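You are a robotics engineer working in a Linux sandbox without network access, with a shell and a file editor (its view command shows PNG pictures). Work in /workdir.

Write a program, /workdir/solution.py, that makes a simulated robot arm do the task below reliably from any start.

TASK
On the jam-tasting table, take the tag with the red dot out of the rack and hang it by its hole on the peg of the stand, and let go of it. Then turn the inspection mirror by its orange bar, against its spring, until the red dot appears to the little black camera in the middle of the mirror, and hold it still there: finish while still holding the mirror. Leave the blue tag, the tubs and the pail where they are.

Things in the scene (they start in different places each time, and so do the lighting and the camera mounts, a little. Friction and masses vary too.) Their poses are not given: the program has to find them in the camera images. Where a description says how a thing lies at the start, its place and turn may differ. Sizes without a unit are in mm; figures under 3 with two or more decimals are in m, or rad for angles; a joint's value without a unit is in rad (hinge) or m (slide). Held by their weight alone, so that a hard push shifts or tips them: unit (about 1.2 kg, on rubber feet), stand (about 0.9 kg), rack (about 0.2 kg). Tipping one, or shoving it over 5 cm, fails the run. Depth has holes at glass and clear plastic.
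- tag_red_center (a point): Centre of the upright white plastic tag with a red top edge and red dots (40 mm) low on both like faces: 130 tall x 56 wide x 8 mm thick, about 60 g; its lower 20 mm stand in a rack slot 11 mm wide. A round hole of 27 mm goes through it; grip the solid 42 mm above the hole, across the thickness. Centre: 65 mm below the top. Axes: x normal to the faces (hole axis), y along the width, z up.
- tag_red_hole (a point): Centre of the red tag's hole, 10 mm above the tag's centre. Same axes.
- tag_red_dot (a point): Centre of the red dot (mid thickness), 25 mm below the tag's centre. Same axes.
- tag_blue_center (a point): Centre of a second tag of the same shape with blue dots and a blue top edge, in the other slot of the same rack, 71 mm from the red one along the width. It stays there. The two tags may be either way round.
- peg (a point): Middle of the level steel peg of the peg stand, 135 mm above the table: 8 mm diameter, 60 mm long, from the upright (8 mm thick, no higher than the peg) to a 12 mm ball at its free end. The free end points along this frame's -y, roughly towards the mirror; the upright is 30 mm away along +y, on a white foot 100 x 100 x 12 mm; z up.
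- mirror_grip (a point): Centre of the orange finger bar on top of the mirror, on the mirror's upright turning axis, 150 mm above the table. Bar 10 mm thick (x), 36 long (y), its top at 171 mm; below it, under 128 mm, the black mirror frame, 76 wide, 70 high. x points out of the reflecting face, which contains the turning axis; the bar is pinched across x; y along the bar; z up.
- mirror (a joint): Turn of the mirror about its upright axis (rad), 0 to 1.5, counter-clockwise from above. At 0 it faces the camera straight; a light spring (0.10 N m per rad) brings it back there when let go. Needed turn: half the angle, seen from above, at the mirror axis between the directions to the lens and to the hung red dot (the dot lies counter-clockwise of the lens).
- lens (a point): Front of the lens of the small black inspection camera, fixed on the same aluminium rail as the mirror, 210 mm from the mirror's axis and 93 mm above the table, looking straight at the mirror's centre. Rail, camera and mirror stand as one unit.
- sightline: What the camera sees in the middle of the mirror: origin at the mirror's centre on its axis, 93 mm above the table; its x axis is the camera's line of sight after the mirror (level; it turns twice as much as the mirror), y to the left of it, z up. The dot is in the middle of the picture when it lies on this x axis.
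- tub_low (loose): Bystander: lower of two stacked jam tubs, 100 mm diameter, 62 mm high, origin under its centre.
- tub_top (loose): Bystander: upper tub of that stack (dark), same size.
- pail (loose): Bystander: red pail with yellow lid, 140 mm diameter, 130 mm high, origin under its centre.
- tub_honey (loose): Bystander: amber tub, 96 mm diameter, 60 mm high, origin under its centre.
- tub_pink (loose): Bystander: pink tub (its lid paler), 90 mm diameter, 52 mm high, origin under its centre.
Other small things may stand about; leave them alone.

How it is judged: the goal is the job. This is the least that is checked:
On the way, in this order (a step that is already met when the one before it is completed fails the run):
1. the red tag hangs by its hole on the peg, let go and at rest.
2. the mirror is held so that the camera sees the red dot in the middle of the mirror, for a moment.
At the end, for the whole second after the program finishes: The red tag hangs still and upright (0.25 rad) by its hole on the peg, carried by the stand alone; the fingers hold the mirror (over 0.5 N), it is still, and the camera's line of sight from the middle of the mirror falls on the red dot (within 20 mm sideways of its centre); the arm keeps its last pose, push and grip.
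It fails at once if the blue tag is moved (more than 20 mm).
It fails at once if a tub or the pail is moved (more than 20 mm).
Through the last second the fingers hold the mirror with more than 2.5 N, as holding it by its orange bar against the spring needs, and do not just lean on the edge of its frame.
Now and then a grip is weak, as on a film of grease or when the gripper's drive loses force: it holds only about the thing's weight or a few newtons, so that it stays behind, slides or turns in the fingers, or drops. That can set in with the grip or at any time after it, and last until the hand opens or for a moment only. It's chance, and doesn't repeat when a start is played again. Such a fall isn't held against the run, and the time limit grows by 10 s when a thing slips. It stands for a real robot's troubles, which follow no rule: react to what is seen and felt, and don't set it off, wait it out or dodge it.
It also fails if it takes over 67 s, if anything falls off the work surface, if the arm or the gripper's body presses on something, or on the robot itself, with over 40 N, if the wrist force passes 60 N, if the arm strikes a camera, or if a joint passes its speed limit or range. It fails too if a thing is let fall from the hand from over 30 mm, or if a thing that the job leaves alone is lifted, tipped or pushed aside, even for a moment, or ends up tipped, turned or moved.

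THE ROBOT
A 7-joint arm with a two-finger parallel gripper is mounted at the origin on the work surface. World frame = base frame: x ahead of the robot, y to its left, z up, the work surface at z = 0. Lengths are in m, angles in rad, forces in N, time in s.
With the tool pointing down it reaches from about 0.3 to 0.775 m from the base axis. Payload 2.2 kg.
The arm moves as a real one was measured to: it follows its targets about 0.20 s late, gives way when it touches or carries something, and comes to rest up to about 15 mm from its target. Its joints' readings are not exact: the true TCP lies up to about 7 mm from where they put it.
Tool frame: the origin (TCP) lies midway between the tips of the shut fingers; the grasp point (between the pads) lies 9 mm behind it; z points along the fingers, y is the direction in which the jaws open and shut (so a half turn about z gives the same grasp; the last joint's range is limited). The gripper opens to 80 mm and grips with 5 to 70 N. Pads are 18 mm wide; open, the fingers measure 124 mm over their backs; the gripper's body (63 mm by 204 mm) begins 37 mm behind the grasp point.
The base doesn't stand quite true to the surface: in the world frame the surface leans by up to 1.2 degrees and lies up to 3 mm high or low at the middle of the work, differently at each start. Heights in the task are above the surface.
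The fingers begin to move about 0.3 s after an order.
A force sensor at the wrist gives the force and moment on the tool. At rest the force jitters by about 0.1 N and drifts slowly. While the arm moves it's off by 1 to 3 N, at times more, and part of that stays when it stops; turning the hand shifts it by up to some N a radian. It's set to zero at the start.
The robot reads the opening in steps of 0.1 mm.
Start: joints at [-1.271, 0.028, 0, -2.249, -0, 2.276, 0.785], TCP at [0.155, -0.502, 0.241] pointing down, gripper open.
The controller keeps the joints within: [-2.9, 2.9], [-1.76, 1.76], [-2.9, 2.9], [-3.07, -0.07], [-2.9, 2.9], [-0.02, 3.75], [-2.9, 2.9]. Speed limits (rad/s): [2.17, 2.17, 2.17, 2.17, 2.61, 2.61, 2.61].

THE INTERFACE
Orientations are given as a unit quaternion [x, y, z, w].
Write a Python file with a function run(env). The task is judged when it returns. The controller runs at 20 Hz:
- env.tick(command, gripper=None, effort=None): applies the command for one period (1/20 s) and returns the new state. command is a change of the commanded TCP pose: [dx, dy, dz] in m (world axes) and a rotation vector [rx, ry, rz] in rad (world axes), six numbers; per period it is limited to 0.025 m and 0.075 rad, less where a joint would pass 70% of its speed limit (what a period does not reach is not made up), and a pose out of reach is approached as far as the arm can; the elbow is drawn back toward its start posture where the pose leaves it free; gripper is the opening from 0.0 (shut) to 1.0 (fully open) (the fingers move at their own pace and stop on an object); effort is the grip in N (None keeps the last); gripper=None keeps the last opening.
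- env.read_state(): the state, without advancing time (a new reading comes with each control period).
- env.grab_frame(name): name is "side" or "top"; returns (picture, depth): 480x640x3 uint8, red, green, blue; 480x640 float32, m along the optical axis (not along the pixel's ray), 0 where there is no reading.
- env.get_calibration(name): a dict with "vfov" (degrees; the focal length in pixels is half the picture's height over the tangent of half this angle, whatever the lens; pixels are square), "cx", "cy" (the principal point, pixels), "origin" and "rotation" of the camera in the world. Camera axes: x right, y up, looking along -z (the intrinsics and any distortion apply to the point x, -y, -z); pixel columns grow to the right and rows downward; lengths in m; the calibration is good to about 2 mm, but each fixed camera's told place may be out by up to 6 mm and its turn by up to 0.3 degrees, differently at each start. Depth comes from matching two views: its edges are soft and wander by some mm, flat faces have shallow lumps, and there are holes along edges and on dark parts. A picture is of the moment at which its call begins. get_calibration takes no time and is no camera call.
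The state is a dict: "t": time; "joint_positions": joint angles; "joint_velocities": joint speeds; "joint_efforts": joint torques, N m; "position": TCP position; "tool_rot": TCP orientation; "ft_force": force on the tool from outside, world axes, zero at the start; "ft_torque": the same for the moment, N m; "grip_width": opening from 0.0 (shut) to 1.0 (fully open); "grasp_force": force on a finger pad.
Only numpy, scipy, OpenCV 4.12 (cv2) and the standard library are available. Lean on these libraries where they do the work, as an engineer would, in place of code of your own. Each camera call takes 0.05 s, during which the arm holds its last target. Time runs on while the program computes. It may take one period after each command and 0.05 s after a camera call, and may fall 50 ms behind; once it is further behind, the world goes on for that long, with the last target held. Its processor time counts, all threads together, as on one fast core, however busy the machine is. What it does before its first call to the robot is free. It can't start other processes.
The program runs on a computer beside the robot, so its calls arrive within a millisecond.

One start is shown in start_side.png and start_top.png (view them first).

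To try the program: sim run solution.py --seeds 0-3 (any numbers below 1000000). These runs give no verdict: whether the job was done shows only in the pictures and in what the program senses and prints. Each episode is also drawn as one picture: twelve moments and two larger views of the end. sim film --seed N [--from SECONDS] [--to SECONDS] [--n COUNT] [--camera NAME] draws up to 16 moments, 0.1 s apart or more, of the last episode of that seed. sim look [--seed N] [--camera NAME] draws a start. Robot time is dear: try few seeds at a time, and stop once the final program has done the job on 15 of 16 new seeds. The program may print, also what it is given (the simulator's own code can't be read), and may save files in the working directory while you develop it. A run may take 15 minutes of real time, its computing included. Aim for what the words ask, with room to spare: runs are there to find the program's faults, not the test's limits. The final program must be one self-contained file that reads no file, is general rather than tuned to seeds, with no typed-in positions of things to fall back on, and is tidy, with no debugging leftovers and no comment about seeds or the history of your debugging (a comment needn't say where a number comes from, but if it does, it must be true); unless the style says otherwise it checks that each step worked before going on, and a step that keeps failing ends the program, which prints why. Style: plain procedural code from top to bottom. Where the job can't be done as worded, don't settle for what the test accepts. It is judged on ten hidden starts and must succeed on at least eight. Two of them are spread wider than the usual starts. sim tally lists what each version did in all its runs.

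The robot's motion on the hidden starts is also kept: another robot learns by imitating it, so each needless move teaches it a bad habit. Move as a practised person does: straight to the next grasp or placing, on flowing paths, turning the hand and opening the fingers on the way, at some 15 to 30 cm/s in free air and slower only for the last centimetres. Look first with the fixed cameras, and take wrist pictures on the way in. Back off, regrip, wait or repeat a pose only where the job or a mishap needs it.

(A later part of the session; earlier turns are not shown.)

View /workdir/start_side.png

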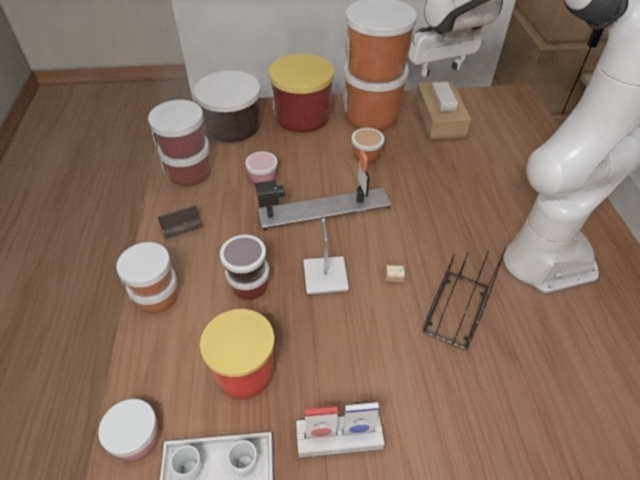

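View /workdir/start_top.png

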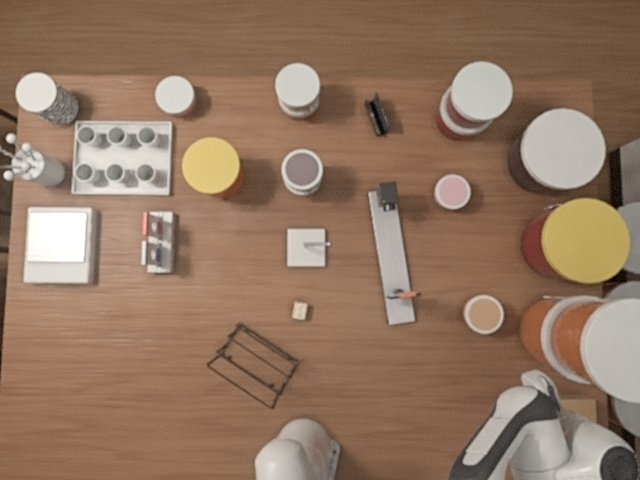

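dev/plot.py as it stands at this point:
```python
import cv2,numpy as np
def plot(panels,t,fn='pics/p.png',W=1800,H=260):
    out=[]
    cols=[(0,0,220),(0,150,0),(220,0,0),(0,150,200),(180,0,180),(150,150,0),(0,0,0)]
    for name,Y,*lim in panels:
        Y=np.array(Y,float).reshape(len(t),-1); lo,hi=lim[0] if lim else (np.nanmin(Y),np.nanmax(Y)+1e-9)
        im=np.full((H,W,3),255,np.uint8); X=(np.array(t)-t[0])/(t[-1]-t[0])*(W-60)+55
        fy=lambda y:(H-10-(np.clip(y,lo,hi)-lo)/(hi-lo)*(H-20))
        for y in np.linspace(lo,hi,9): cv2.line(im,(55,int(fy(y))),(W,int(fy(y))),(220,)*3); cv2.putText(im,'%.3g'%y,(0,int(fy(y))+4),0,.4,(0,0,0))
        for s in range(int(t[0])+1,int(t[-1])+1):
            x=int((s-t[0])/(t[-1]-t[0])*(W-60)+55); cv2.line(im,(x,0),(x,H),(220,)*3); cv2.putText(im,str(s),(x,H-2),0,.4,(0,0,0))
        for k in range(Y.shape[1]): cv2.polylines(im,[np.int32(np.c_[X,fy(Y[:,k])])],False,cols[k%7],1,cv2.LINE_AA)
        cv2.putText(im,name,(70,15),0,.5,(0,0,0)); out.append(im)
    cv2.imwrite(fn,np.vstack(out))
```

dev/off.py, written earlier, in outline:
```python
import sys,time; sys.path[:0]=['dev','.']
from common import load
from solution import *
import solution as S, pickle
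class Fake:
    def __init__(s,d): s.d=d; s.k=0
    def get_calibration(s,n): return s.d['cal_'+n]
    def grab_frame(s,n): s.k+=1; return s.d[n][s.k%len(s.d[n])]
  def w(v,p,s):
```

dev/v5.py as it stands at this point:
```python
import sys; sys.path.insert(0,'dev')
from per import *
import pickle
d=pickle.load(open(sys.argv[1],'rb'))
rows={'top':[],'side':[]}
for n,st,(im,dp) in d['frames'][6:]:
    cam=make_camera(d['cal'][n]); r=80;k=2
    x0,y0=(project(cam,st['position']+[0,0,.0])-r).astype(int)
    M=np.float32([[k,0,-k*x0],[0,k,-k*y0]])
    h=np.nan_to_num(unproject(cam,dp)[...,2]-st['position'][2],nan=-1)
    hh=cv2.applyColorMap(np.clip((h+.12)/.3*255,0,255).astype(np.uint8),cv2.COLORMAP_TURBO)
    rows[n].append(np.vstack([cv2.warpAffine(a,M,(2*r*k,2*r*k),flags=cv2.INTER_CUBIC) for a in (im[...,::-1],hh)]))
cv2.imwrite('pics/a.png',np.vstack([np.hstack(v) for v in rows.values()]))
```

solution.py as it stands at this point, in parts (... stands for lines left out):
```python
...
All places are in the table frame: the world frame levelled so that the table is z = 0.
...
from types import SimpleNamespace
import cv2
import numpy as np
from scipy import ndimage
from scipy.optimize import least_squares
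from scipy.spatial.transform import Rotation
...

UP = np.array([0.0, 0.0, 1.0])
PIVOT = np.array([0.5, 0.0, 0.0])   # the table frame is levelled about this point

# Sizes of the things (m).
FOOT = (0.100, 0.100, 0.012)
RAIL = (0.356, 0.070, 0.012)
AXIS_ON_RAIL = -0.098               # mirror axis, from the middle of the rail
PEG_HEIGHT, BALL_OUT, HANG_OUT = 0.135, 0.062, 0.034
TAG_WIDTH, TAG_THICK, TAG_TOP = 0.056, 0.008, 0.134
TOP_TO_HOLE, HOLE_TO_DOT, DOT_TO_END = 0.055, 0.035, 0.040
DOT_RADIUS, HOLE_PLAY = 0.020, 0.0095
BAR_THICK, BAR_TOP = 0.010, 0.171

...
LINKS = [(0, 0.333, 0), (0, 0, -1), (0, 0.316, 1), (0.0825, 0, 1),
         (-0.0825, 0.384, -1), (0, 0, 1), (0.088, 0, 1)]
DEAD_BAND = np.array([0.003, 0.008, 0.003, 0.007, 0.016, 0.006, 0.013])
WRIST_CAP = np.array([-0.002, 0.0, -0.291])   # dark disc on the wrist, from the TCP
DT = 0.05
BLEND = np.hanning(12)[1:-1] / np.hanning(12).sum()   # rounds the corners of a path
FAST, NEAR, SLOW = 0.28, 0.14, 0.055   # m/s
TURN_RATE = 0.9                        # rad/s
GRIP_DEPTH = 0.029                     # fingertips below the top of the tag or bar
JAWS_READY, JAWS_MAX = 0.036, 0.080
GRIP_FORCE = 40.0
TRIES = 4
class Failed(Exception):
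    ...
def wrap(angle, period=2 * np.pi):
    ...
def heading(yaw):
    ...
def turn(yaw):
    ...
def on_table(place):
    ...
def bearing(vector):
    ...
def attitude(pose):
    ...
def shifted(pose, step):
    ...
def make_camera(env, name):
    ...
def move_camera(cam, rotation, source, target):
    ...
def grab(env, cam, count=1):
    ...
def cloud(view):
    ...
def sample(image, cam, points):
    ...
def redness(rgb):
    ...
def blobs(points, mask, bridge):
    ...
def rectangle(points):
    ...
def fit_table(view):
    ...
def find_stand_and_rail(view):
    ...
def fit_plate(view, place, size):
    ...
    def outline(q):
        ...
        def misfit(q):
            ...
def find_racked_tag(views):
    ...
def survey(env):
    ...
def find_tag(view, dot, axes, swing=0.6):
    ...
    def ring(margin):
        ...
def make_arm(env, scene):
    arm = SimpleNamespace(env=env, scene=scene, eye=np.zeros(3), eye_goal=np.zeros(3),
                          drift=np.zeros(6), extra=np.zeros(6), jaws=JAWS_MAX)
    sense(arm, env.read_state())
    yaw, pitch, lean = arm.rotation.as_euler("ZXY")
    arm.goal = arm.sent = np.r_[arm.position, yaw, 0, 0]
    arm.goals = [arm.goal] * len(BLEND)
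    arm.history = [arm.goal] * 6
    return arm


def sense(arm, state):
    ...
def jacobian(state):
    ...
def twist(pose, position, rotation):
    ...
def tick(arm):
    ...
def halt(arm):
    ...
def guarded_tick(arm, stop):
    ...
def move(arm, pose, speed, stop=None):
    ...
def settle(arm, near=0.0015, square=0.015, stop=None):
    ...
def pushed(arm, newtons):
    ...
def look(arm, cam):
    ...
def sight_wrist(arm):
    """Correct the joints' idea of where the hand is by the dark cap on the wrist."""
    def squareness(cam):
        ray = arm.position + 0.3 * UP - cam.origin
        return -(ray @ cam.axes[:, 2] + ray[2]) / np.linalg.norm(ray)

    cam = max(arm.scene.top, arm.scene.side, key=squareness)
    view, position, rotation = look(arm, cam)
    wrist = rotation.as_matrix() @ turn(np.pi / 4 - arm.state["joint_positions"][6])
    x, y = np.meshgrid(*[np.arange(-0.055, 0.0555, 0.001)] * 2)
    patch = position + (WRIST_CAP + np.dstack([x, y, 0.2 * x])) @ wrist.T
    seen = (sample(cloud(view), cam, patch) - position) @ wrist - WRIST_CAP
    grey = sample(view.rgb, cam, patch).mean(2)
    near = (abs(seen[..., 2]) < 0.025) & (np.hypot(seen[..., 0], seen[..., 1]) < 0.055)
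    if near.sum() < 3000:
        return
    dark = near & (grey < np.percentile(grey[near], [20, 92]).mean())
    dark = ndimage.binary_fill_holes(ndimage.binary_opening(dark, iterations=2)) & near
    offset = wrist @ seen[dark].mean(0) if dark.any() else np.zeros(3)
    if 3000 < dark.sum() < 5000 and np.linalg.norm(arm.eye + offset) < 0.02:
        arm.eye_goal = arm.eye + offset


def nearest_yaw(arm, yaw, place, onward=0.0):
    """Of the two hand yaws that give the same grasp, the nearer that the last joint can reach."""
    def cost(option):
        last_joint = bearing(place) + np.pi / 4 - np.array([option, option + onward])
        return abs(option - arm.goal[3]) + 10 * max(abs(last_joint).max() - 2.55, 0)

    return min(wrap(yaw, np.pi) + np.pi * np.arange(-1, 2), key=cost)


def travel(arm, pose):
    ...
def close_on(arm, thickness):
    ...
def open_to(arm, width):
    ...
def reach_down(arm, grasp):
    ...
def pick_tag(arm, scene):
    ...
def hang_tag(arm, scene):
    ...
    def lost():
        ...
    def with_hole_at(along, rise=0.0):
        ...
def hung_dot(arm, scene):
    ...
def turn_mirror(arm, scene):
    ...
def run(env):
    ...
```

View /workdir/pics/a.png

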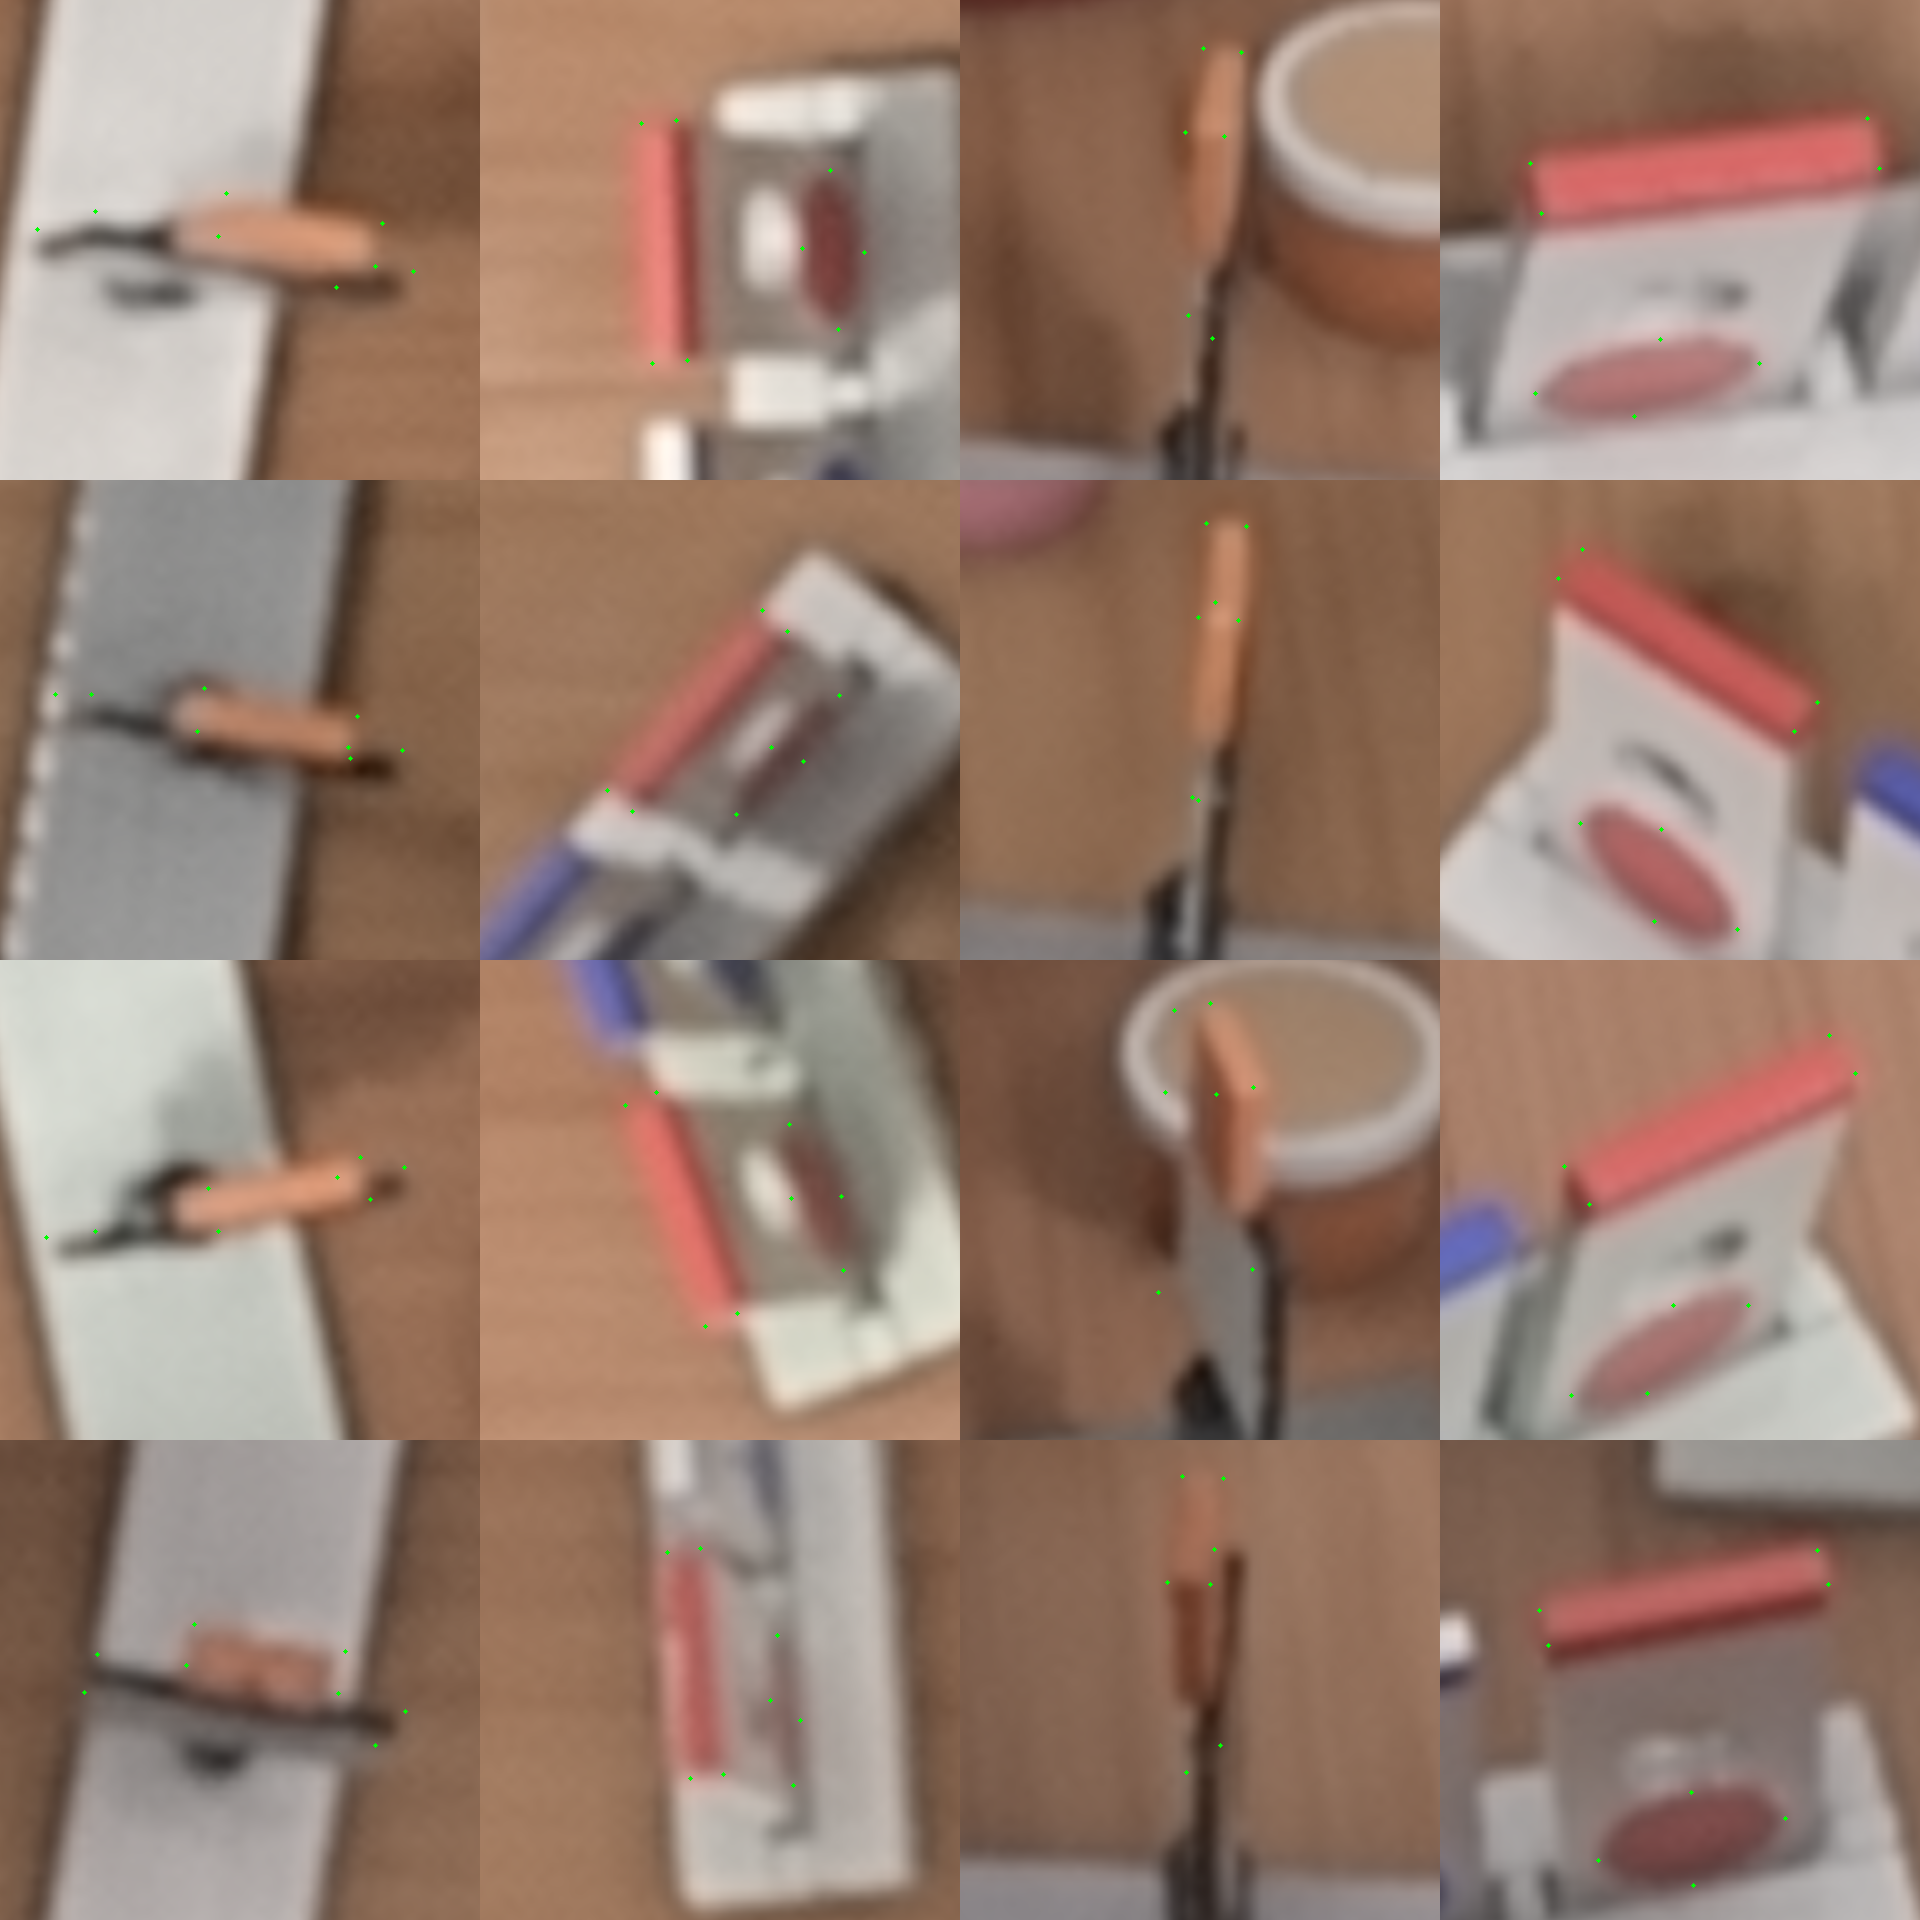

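```bash
cd /workdir; sed -i 's/^AXIS_ON_RAIL = -0.098/AXIS_ON_RAIL = -0.099/' solution.py; cat > dev/model.py <<'E'
import sys; sys.path[:0]=['dev','.']
import numpy as np, solution as S
from solution import *
from plot import plot
np.set_printoptions(precision=2,suppress=True,linewidth=200)
def fk(q):
    T=np.eye(4)
    for (a,d,al),th in zip(LINKS,q):
        ca,sa=1-abs(al),al;c,s=np.cos(th),np.sin(th)
        T=T@np.array([[c,-s,0,a],[s*ca,c*ca,-sa,-sa*d],[s*sa,c*sa,ca,ca*d],[0,0,0,1]])
    return T[:3,3]+.2196*T[:3,2],Rotation.from_matrix(T[:3,:3]@turn(-np.pi/4))
class Env:
    def __init__(s,fs=1.,delay=12):
        s.q0=np.array([-1.271,.028,0,-2.249,0,2.276,.785]); s.q=s.q0.copy(); s.qd=s.q.copy(); s.v=np.zeros(7); s.t=0; s.buf=[s.q.copy()]*delay
        s.f=np.array([3,9,3,8,18,6,15])*1e-3*fs; s.tau=np.array([.11,.17,.11,.175,.115,.21,.12]); s.m=np.array([6,10,4,7,2,5,2])*1e-3
    def read_state(s):
        p,r=fk(s.q); return dict(t=s.t,position=p,tool_rot=r.as_quat(),joint_positions=s.q.copy(),ft_force=np.zeros(3),grip_width=.1,grasp_force=30)
    def tick(s,c,gripper=None,effort=None):
        p,r=fk(s.qd); goal=(p+c[:3],Rotation.from_rotvec(c[3:])*r); old=s.qd.copy()
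        for i in range(3):
            p,r=fk(s.qd); J=jacobian(dict(joint_positions=s.qd,position=p)); Ji=np.linalg.pinv(J)
            s.qd=s.qd+Ji@np.r_[goal[0]-p,(goal[1]*r.inv()).as_rotvec()]+(i==0)*.025*(np.eye(7)-Ji@J)@((s.q0-s.qd)*[0,1,2,1,0,0,0])
        for k in range(10):
            s.buf.append(old+(s.qd-old)*min(1,(k+1)/5)); u=s.buf.pop(0); h=.005
            w=(s.m*s.v+h*(u-s.q)); w=np.sign(w)*np.maximum(abs(w)-h*s.f,0); s.v=w/(s.m+h*s.tau); s.q=s.q+h*s.v
        s.t+=.05; return s.read_state()
def trial(fs,delay,draw=False):
    env=Env(fs,delay); sc=SimpleNamespace(slope=Rotation.identity(),middle=PIVOT); arm=make_arm(env,sc); L=[]
    t0=S.tick
    def tk(a): t0(a); L.append((env.t,twist(np.mean(a.history[:5],0),a.position,a.rotation)*1000,a.position))
    S.tick=tk; out=[]
    def st(*a): t=env.t; settle(arm,*a); out.append(env.t-t)
    g=np.array([.42,.35,.105,.3,0,0]); travel(arm,shifted(g,.09*UP)); move(arm,shifted(g,.04*UP),NEAR); move(arm,g,.077); st()
    for i in range(12): S.tick(arm)
    move(arm,shifted(g,.02*UP),.09); move(arm,shifted(g,.165*UP),.22); h=np.array([.6,.05,.272,-.1,0,0]); move(arm,h+[-.04,.06,0,0,.35,0],FAST); move(arm,h+[0,.01,0,0,.35,0],NEAR); move(arm,h,NEAR); move(arm,shifted(h,-.02*UP),.077)
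    e=shifted(h,-.11*UP); k0=len(L); move(arm,e,NEAR); st(.004); k1=len(L); move(arm,shifted(e,[0,.05,0]),SLOW); st(.008); k2=len(L); move(arm,shifted(e,[0,.05,-.01]),.02); st()
    g=np.array([.42,-.2,.142,-1.6,0,0]); move(arm,shifted(arm.goal,.065*UP),NEAR); travel(arm,shifted(g,.09*UP)); move(arm,shifted(g,.04*UP),NEAR); move(arm,g,.077); st()
    for i in range(12): S.tick(arm)
    k3=len(L); move(arm,g+[0,0,0,.65,0,0],NEAR); st(.002,.005)
    for i in range(30): S.tick(arm)
    S.tick=t0
    E=np.array([l[1] for l in L]); print(fs,delay,'settle',np.array(out),'desc',abs(E[k0+10:k1,:3]).max(0),'ins',abs(E[k1:k2,:3]).max(0),'turn',abs(E[k3:,:3]).max(0),'end',abs(E[-25:]).max(0),'T %.1f'%env.t)
    if draw: plot([('p',E[:,:3],(-8,8)),('r',E[:,3:],(-40,40)),('v',np.linalg.norm(np.gradient([l[2] for l in L],axis=0),axis=1)*20)],[l[0] for l in L])
trial(1,12,True); trial(.6,12); trial(1.5,12); trial(1,18); trial(.6,18)
E
python3 dev/model.py
cat > dev/v8.py <<'E'
import sys,time; sys.path[:0]=['dev','.']
from off import *
d=pickle.load(open('logs/exp1_390222.pkl','rb'))
e=Fake({'cal_top':d['cal']['top'],'cal_side':d['cal']['side'],'top':[f[2] for f in d['frames'][:3]],'side':[f[2] for f in d['frames'][3:6]]}); sc=survey(e)
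for k in range(6,len(d['frames']),2):
  st=d['frames'][k][1]; e.read_state=lambda:st; e.d['top']=[d['frames'][k][2]]; e.d['side']=[d['frames'][k+1][2]]
  arm=make_arm(e,sc); top,side=sc.top,sc.side
  for c in (top,side):
    sc.top=sc.side=c; arm.eye_goal=np.zeros(3); t=time.process_time(); sight_wrist(arm); print(k,c.name,arm.eye_goal*1000,'%.3f'%(time.process_time()-t))
  sc.top,sc.side=top,side
  view,position,rotation=look(arm,side); axes = rotation.apply([[0, 1, 0], [-1, 0, 0], [0, 0, -1]]).T; t=time.process_time()
  seen = find_tag(view, position - (TOP_TO_HOLE + HOLE_TO_DOT - GRIP_DEPTH) * axes[:, 2], axes); t=time.process_time()-t
  if seen: print('    hole',rotation.inv().apply(seen[0] + HOLE_TO_DOT * seen[1][:, 2] - position)*1000,rotation.inv().apply(seen[1][:,2])*1000,t,np.linalg.det(axes))
E
python3 dev/v8.py
```

View /workdir/pics/p.png

```text
1 12 settle [2. 2. 2. 2. 2. 2.] desc [3.52 1.93 4.76] ins [1.92 2.7  4.2 ] turn [1.79 0.57 1.17] end [   1.79    0.57    1.17    6.31    2.33 2008.62] T 27.5
0.6 12 settle [2. 2. 2. 2. 2. 2.] desc [3.12 1.46 3.84] ins [1.05 1.5  2.89] turn [1.12 0.33 0.89] end [   0.14    0.11    0.09    1.82    2.43 1995.26] T 27.5
1.5 12 settle [2. 2. 2. 2. 2. 2.] desc [3.73 2.56 6.75] ins [2.38 3.4  6.15] turn [4.1  1.21 2.68] end [   1.44    1.21    0.43    5.38    6.21 1988.69] T 27.5
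1 18 settle [2. 2. 2. 2. 2. 2.] desc [ 2.91  2.33 10.78] ins [1.93 2.69 4.85] turn [1.86 0.65 1.19] end [   1.07    0.57    1.19    8.64    1.39 2009.11] T 27.5
0.6 18 settle [2. 2. 2. 2. 2. 2.] desc [3.28 1.97 9.06] ins [1.1  1.26 3.32] turn [1.42 0.51 1.08] end [   0.77    0.37    0.62    3.26    3.12 1992.88] T 27.5
6 top [ 0.1 -3.4  0.9] 0.032
6 side [-1.2  3.8 -0.9] 0.017
    hole [ 16.8   1.9 -14.1] [ 119.7   -0.  -992.8] 0.04459864800000002 -1.0000000000000013
8 top [ 0.1 -3.   1.1] 0.030
8 side [-1.5  3.9  0.2] 0.017
    hole [17.   5.2 27.4] [ 398.6   -0.  -917.1] 0.03172242199999986 -1.000000000000001
10 top [ 1.  -2.9  0.7] 0.016
10 side [-1.2  3.3 -0.4] 0.017
12 top [-0.7 -3.1  0.3] 0.017
12 side [-1.4  6.1 -0.4] 0.016
    hole [15.7  0.8 27.8] [ 505.5   -0.  -862.8] 0.029214972000000117 -1.0
14 top [-3.2 -4.1 -0.7] 0.017
14 side [-5.4  9.5  0.4] 0.017
    hole [-4.6 -5.1 27.5] [-129.6   -0.  -991.6] 0.03199357299999983 -1.0000000000000009
16 top [-3.6 -1.3 -0.5] 0.005
16 side [0. 0. 0.] 0.005
    hole [-5.  -5.2 26.3] [-129.6    0.  -991.6] 0.008462573999999945 -1.0
```

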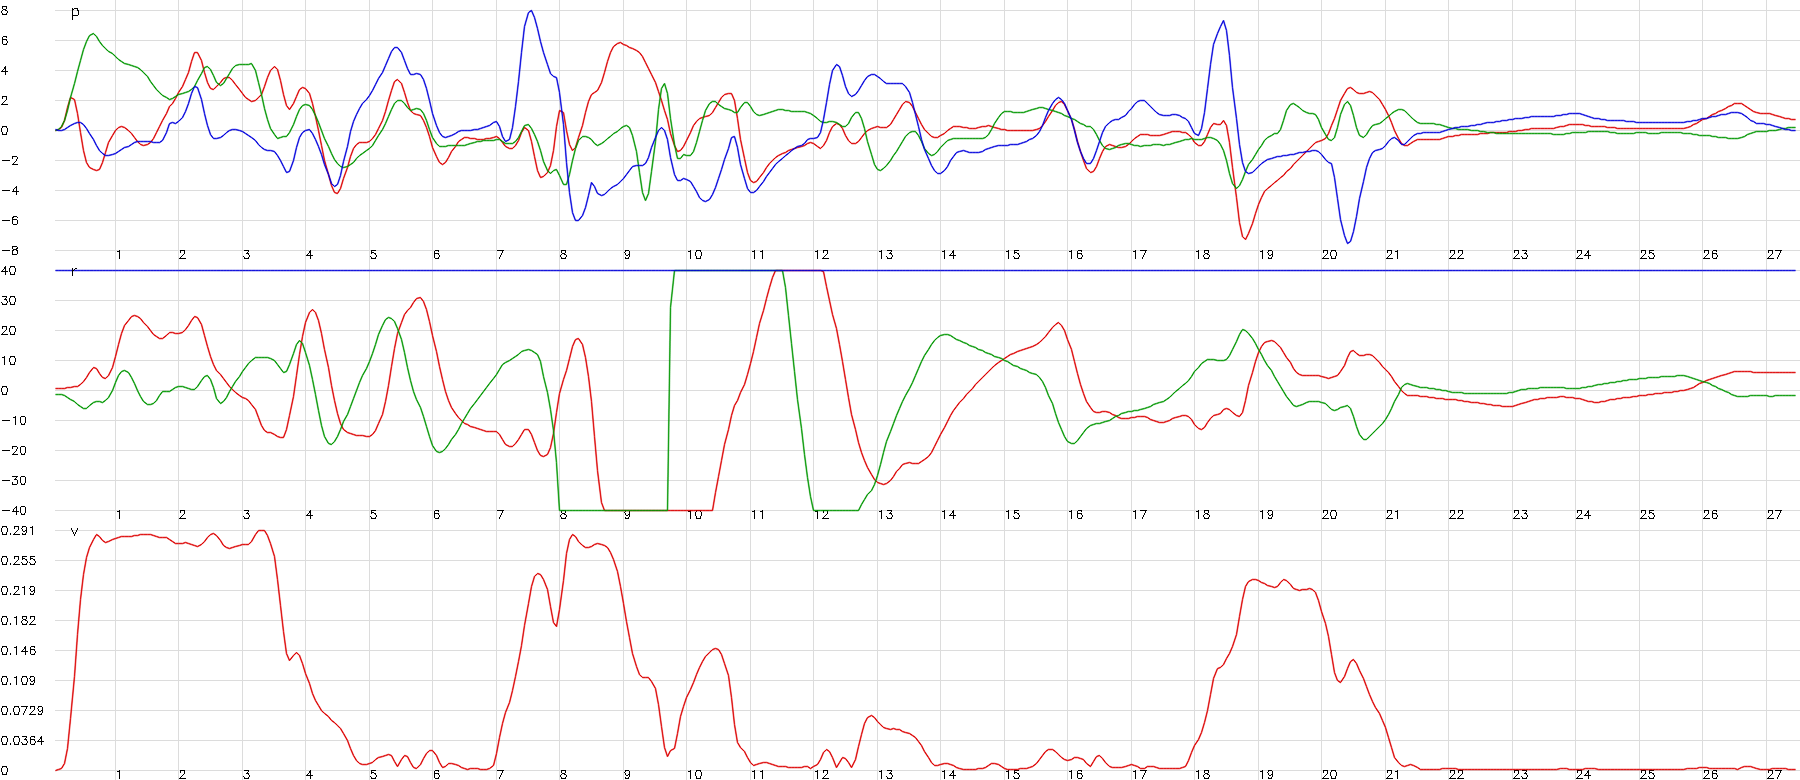

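```bash
cd /workdir; python3 - <<'E'
s=open('solution.py').read()
s=s.replace('''    yaw, pitch, lean = arm.rotation.as_euler("ZXY")
    arm.goal = arm.sent = np.r_[arm.position, yaw, 0, 0]
''','''    arm.goal = arm.sent = np.r_[arm.position, bearing(arm.rotation.apply([1, 0, 0])), 0, 0]
''').replace('[[0, 1, 0], [-1, 0, 0], [0, 0, -1]]','[[0, 1, 0], [1, 0, 0], [0, 0, -1]]')
a=s.index('    x, y = np.meshgrid(*[np.arange(-0.055'); b=s.index('def nearest_yaw')
s=s[:a]+'''    cap = position + wrist @ WRIST_CAP
    axes = wrist @ Rotation.from_rotvec([0, -CAP_SLANT, 0]).as_matrix()
    radii, angles = np.arange(0.002, 0.056, 0.0005), np.linspace(0, 2 * np.pi, 48, endpoint=False)
    spokes = np.c_[np.cos(angles), np.sin(angles)]
    points, grey = cloud(view), view.rgb.mean(2)
    for _ in range(2):
        patch = cap + (spokes[:, None] * radii[:, None]) @ axes[:, :2].T
        off = ((sample(points, cam, patch) - patch) @ axes[:, 2])[:, radii < 0.022]
        if np.mean(abs(off) < 0.02) < 0.7:
            return
        rise = (np.nanmedian(off) + CAP_DOME) * axes[:, 2]
        profile = sample(grey, cam, patch + rise)
        step = np.nan_to_num(ndimage.gaussian_filter1d(profile, 2, order=1)) * (radii > 0.022)
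        rim = spokes * radii[(step - 0.04 * radii * 1000).argmax(1), None]
        fit = least_squares(lambda q: 1000 * (np.linalg.norm(rim - q[:2], axis=1) - q[2]),
                            [0, 0, CAP_RADIUS], loss="cauchy", x_scale=0.001, ftol=1e-3)
        cap = cap + rise + axes[:, :2] @ fit.x[:2]
    eye = arm.eye + cap - position - wrist @ WRIST_CAP
    print("wrist", cam.name, eye * 1000, fit.x[2] * 1000, np.mean(abs(fit.fun) < 2))
    if np.mean(abs(fit.fun) < 2) > 0.5 and abs(fit.x[2] - CAP_RADIUS) < 0.004 and np.linalg.norm(eye) < 0.02:
        arm.eye_goal = eye


'''+s[b:]
s=s.replace('DT = 0.05','CAP_RADIUS, CAP_SLANT, CAP_DOME = 0.035, 0.2, 0.0\nDT = 0.05')
open('solution.py','w').write(s)
E
python3 dev/model.py
sed -i 's/\[-1, 0, 0\]/[1, 0, 0]/; s/; print(k,c.name.*//' dev/v8.py
cat >> dev/v8.py <<'E'
  if seen:
    g=np.arange(-.07,.07,.00033); fl=np.dstack(np.meshgrid(g,-g)); n=seen[1][:,0]*np.sign(seen[1][1,0])
    face=seen[0]+n*.004+fl@seen[1][:,1:].T; im=np.nan_to_num(sample(view.rgb,side,face)).astype(np.uint8)[...,::-1].copy()
    off=(sample(cloud(view),side,face)-face)@n; hh=cv2.applyColorMap(np.nan_to_num(np.clip((off+.015)/.03*255,0,255)).astype(np.uint8),cv2.COLORMAP_TURBO)
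    for a in (im,hh):
      cv2.circle(a,(212,212),60,(0,255,0)); cv2.rectangle(a,(212-85,0),(212+85,212+121),(0,255,0)); cv2.circle(a,(212,212-106),41,(0,255,0))
    globals().setdefault('O',[]).append(np.vstack([im,hh]))
cv2.imwrite('pics/a.png',np.hstack(O))
E
python3 dev/v8.py
```

View /workdir/pics/p.png

View /workdir/pics/a.png

```text
1 12 settle [0.85 0.45 0.25 0.35 1.05 0.65] desc [0.59 1.63 6.74] ins [1.69 1.36 1.15] turn [0.83 0.53 0.65] end [0.27 0.19 0.65 0.77 0.89 4.25] T 19.1
0.6 12 settle [0.65 0.45 0.25 0.35 0.45 0.6 ] desc [1.43 1.32 4.67] ins [1.37 1.36 0.99] turn [0.87 0.62 0.64] end [0.12 0.11 0.52 0.37 0.28 2.11] T 18.2
1.5 12 settle [2.   0.5  0.3  0.5  1.4  1.65] desc [1.39 2.49 9.77] ins [2.05 2.68 2.44] turn [0.93 0.55 0.4 ] end [0.09 0.13 0.4  1.06 0.43 3.85] T 21.8
1 18 settle [1.4  0.45 0.25 0.35 0.45 0.5 ] desc [0.65 1.58 9.87] ins [1.58 2.2  2.17] turn [1.01 1.08 1.34] end [0.19 0.19 0.69 1.84 0.74 7.39] T 18.9
0.6 18 settle [1.25 0.45 0.25 0.35 0.45 0.5 ] desc [1.24 1.13 7.47] ins [1.29 1.39 3.04] turn [0.75 0.79 0.75] end [0.16 0.12 0.33 0.47 0.71 9.23] T 18.7
wrist top [ 1.  -3.2  2.1] 32.91290259874345 1.0
wrist side [0.1 1.4 2.2] 33.558804397986215 0.8541666666666666
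    hole [ 16.8   1.9 -14.1] [ 119.7   -0.  -992.8] 0.031480491000000166 1.0000000000000013
wrist top [ 1.  -3.2  2. ] 32.86725359848769 1.0
wrist side [-0.2  0.7  2.7] 33.59358392644239 0.8541666666666666
    hole [17.   5.2 27.4] [ 398.6   -0.  -917.1] 0.03640957300000003 1.000000000000001
wrist top [ 1.1 -2.9  1.6] 32.943276133719166 0.9791666666666666
wrist side [0.1 0.7 2.2] 33.63513364219996 0.8333333333333334
wrist top [ 1.  -3.3  1.1] 33.179812381906856 1.0
wrist side [0.6 2.1 2.6] 33.50193994043505 0.8333333333333334
    hole [15.7  0.8 27.8] [ 505.5   -0.  -862.8] 0.007977203000000044 1.0
wrist top [-0.4 -1.6  1.6] 32.941654512439165 0.9791666666666666
wrist side [-0.3  3.8  2.9] 32.13286641709102 0.875
    hole [-4.6 -5.1 27.5] [-129.6   -0.  -991.6] 0.008439124000000131 1.0000000000000009
wrist top [-0.7 -0.7  0.4] 32.57033845480317 0.8541666666666666
wrist side [-0.6  5.6  4.5] 31.859232057463284 0.4791666666666667
    hole [-5.  -5.2 26.3] [-129.6    0.  -991.6] 0.008337932999999964 1.0
```

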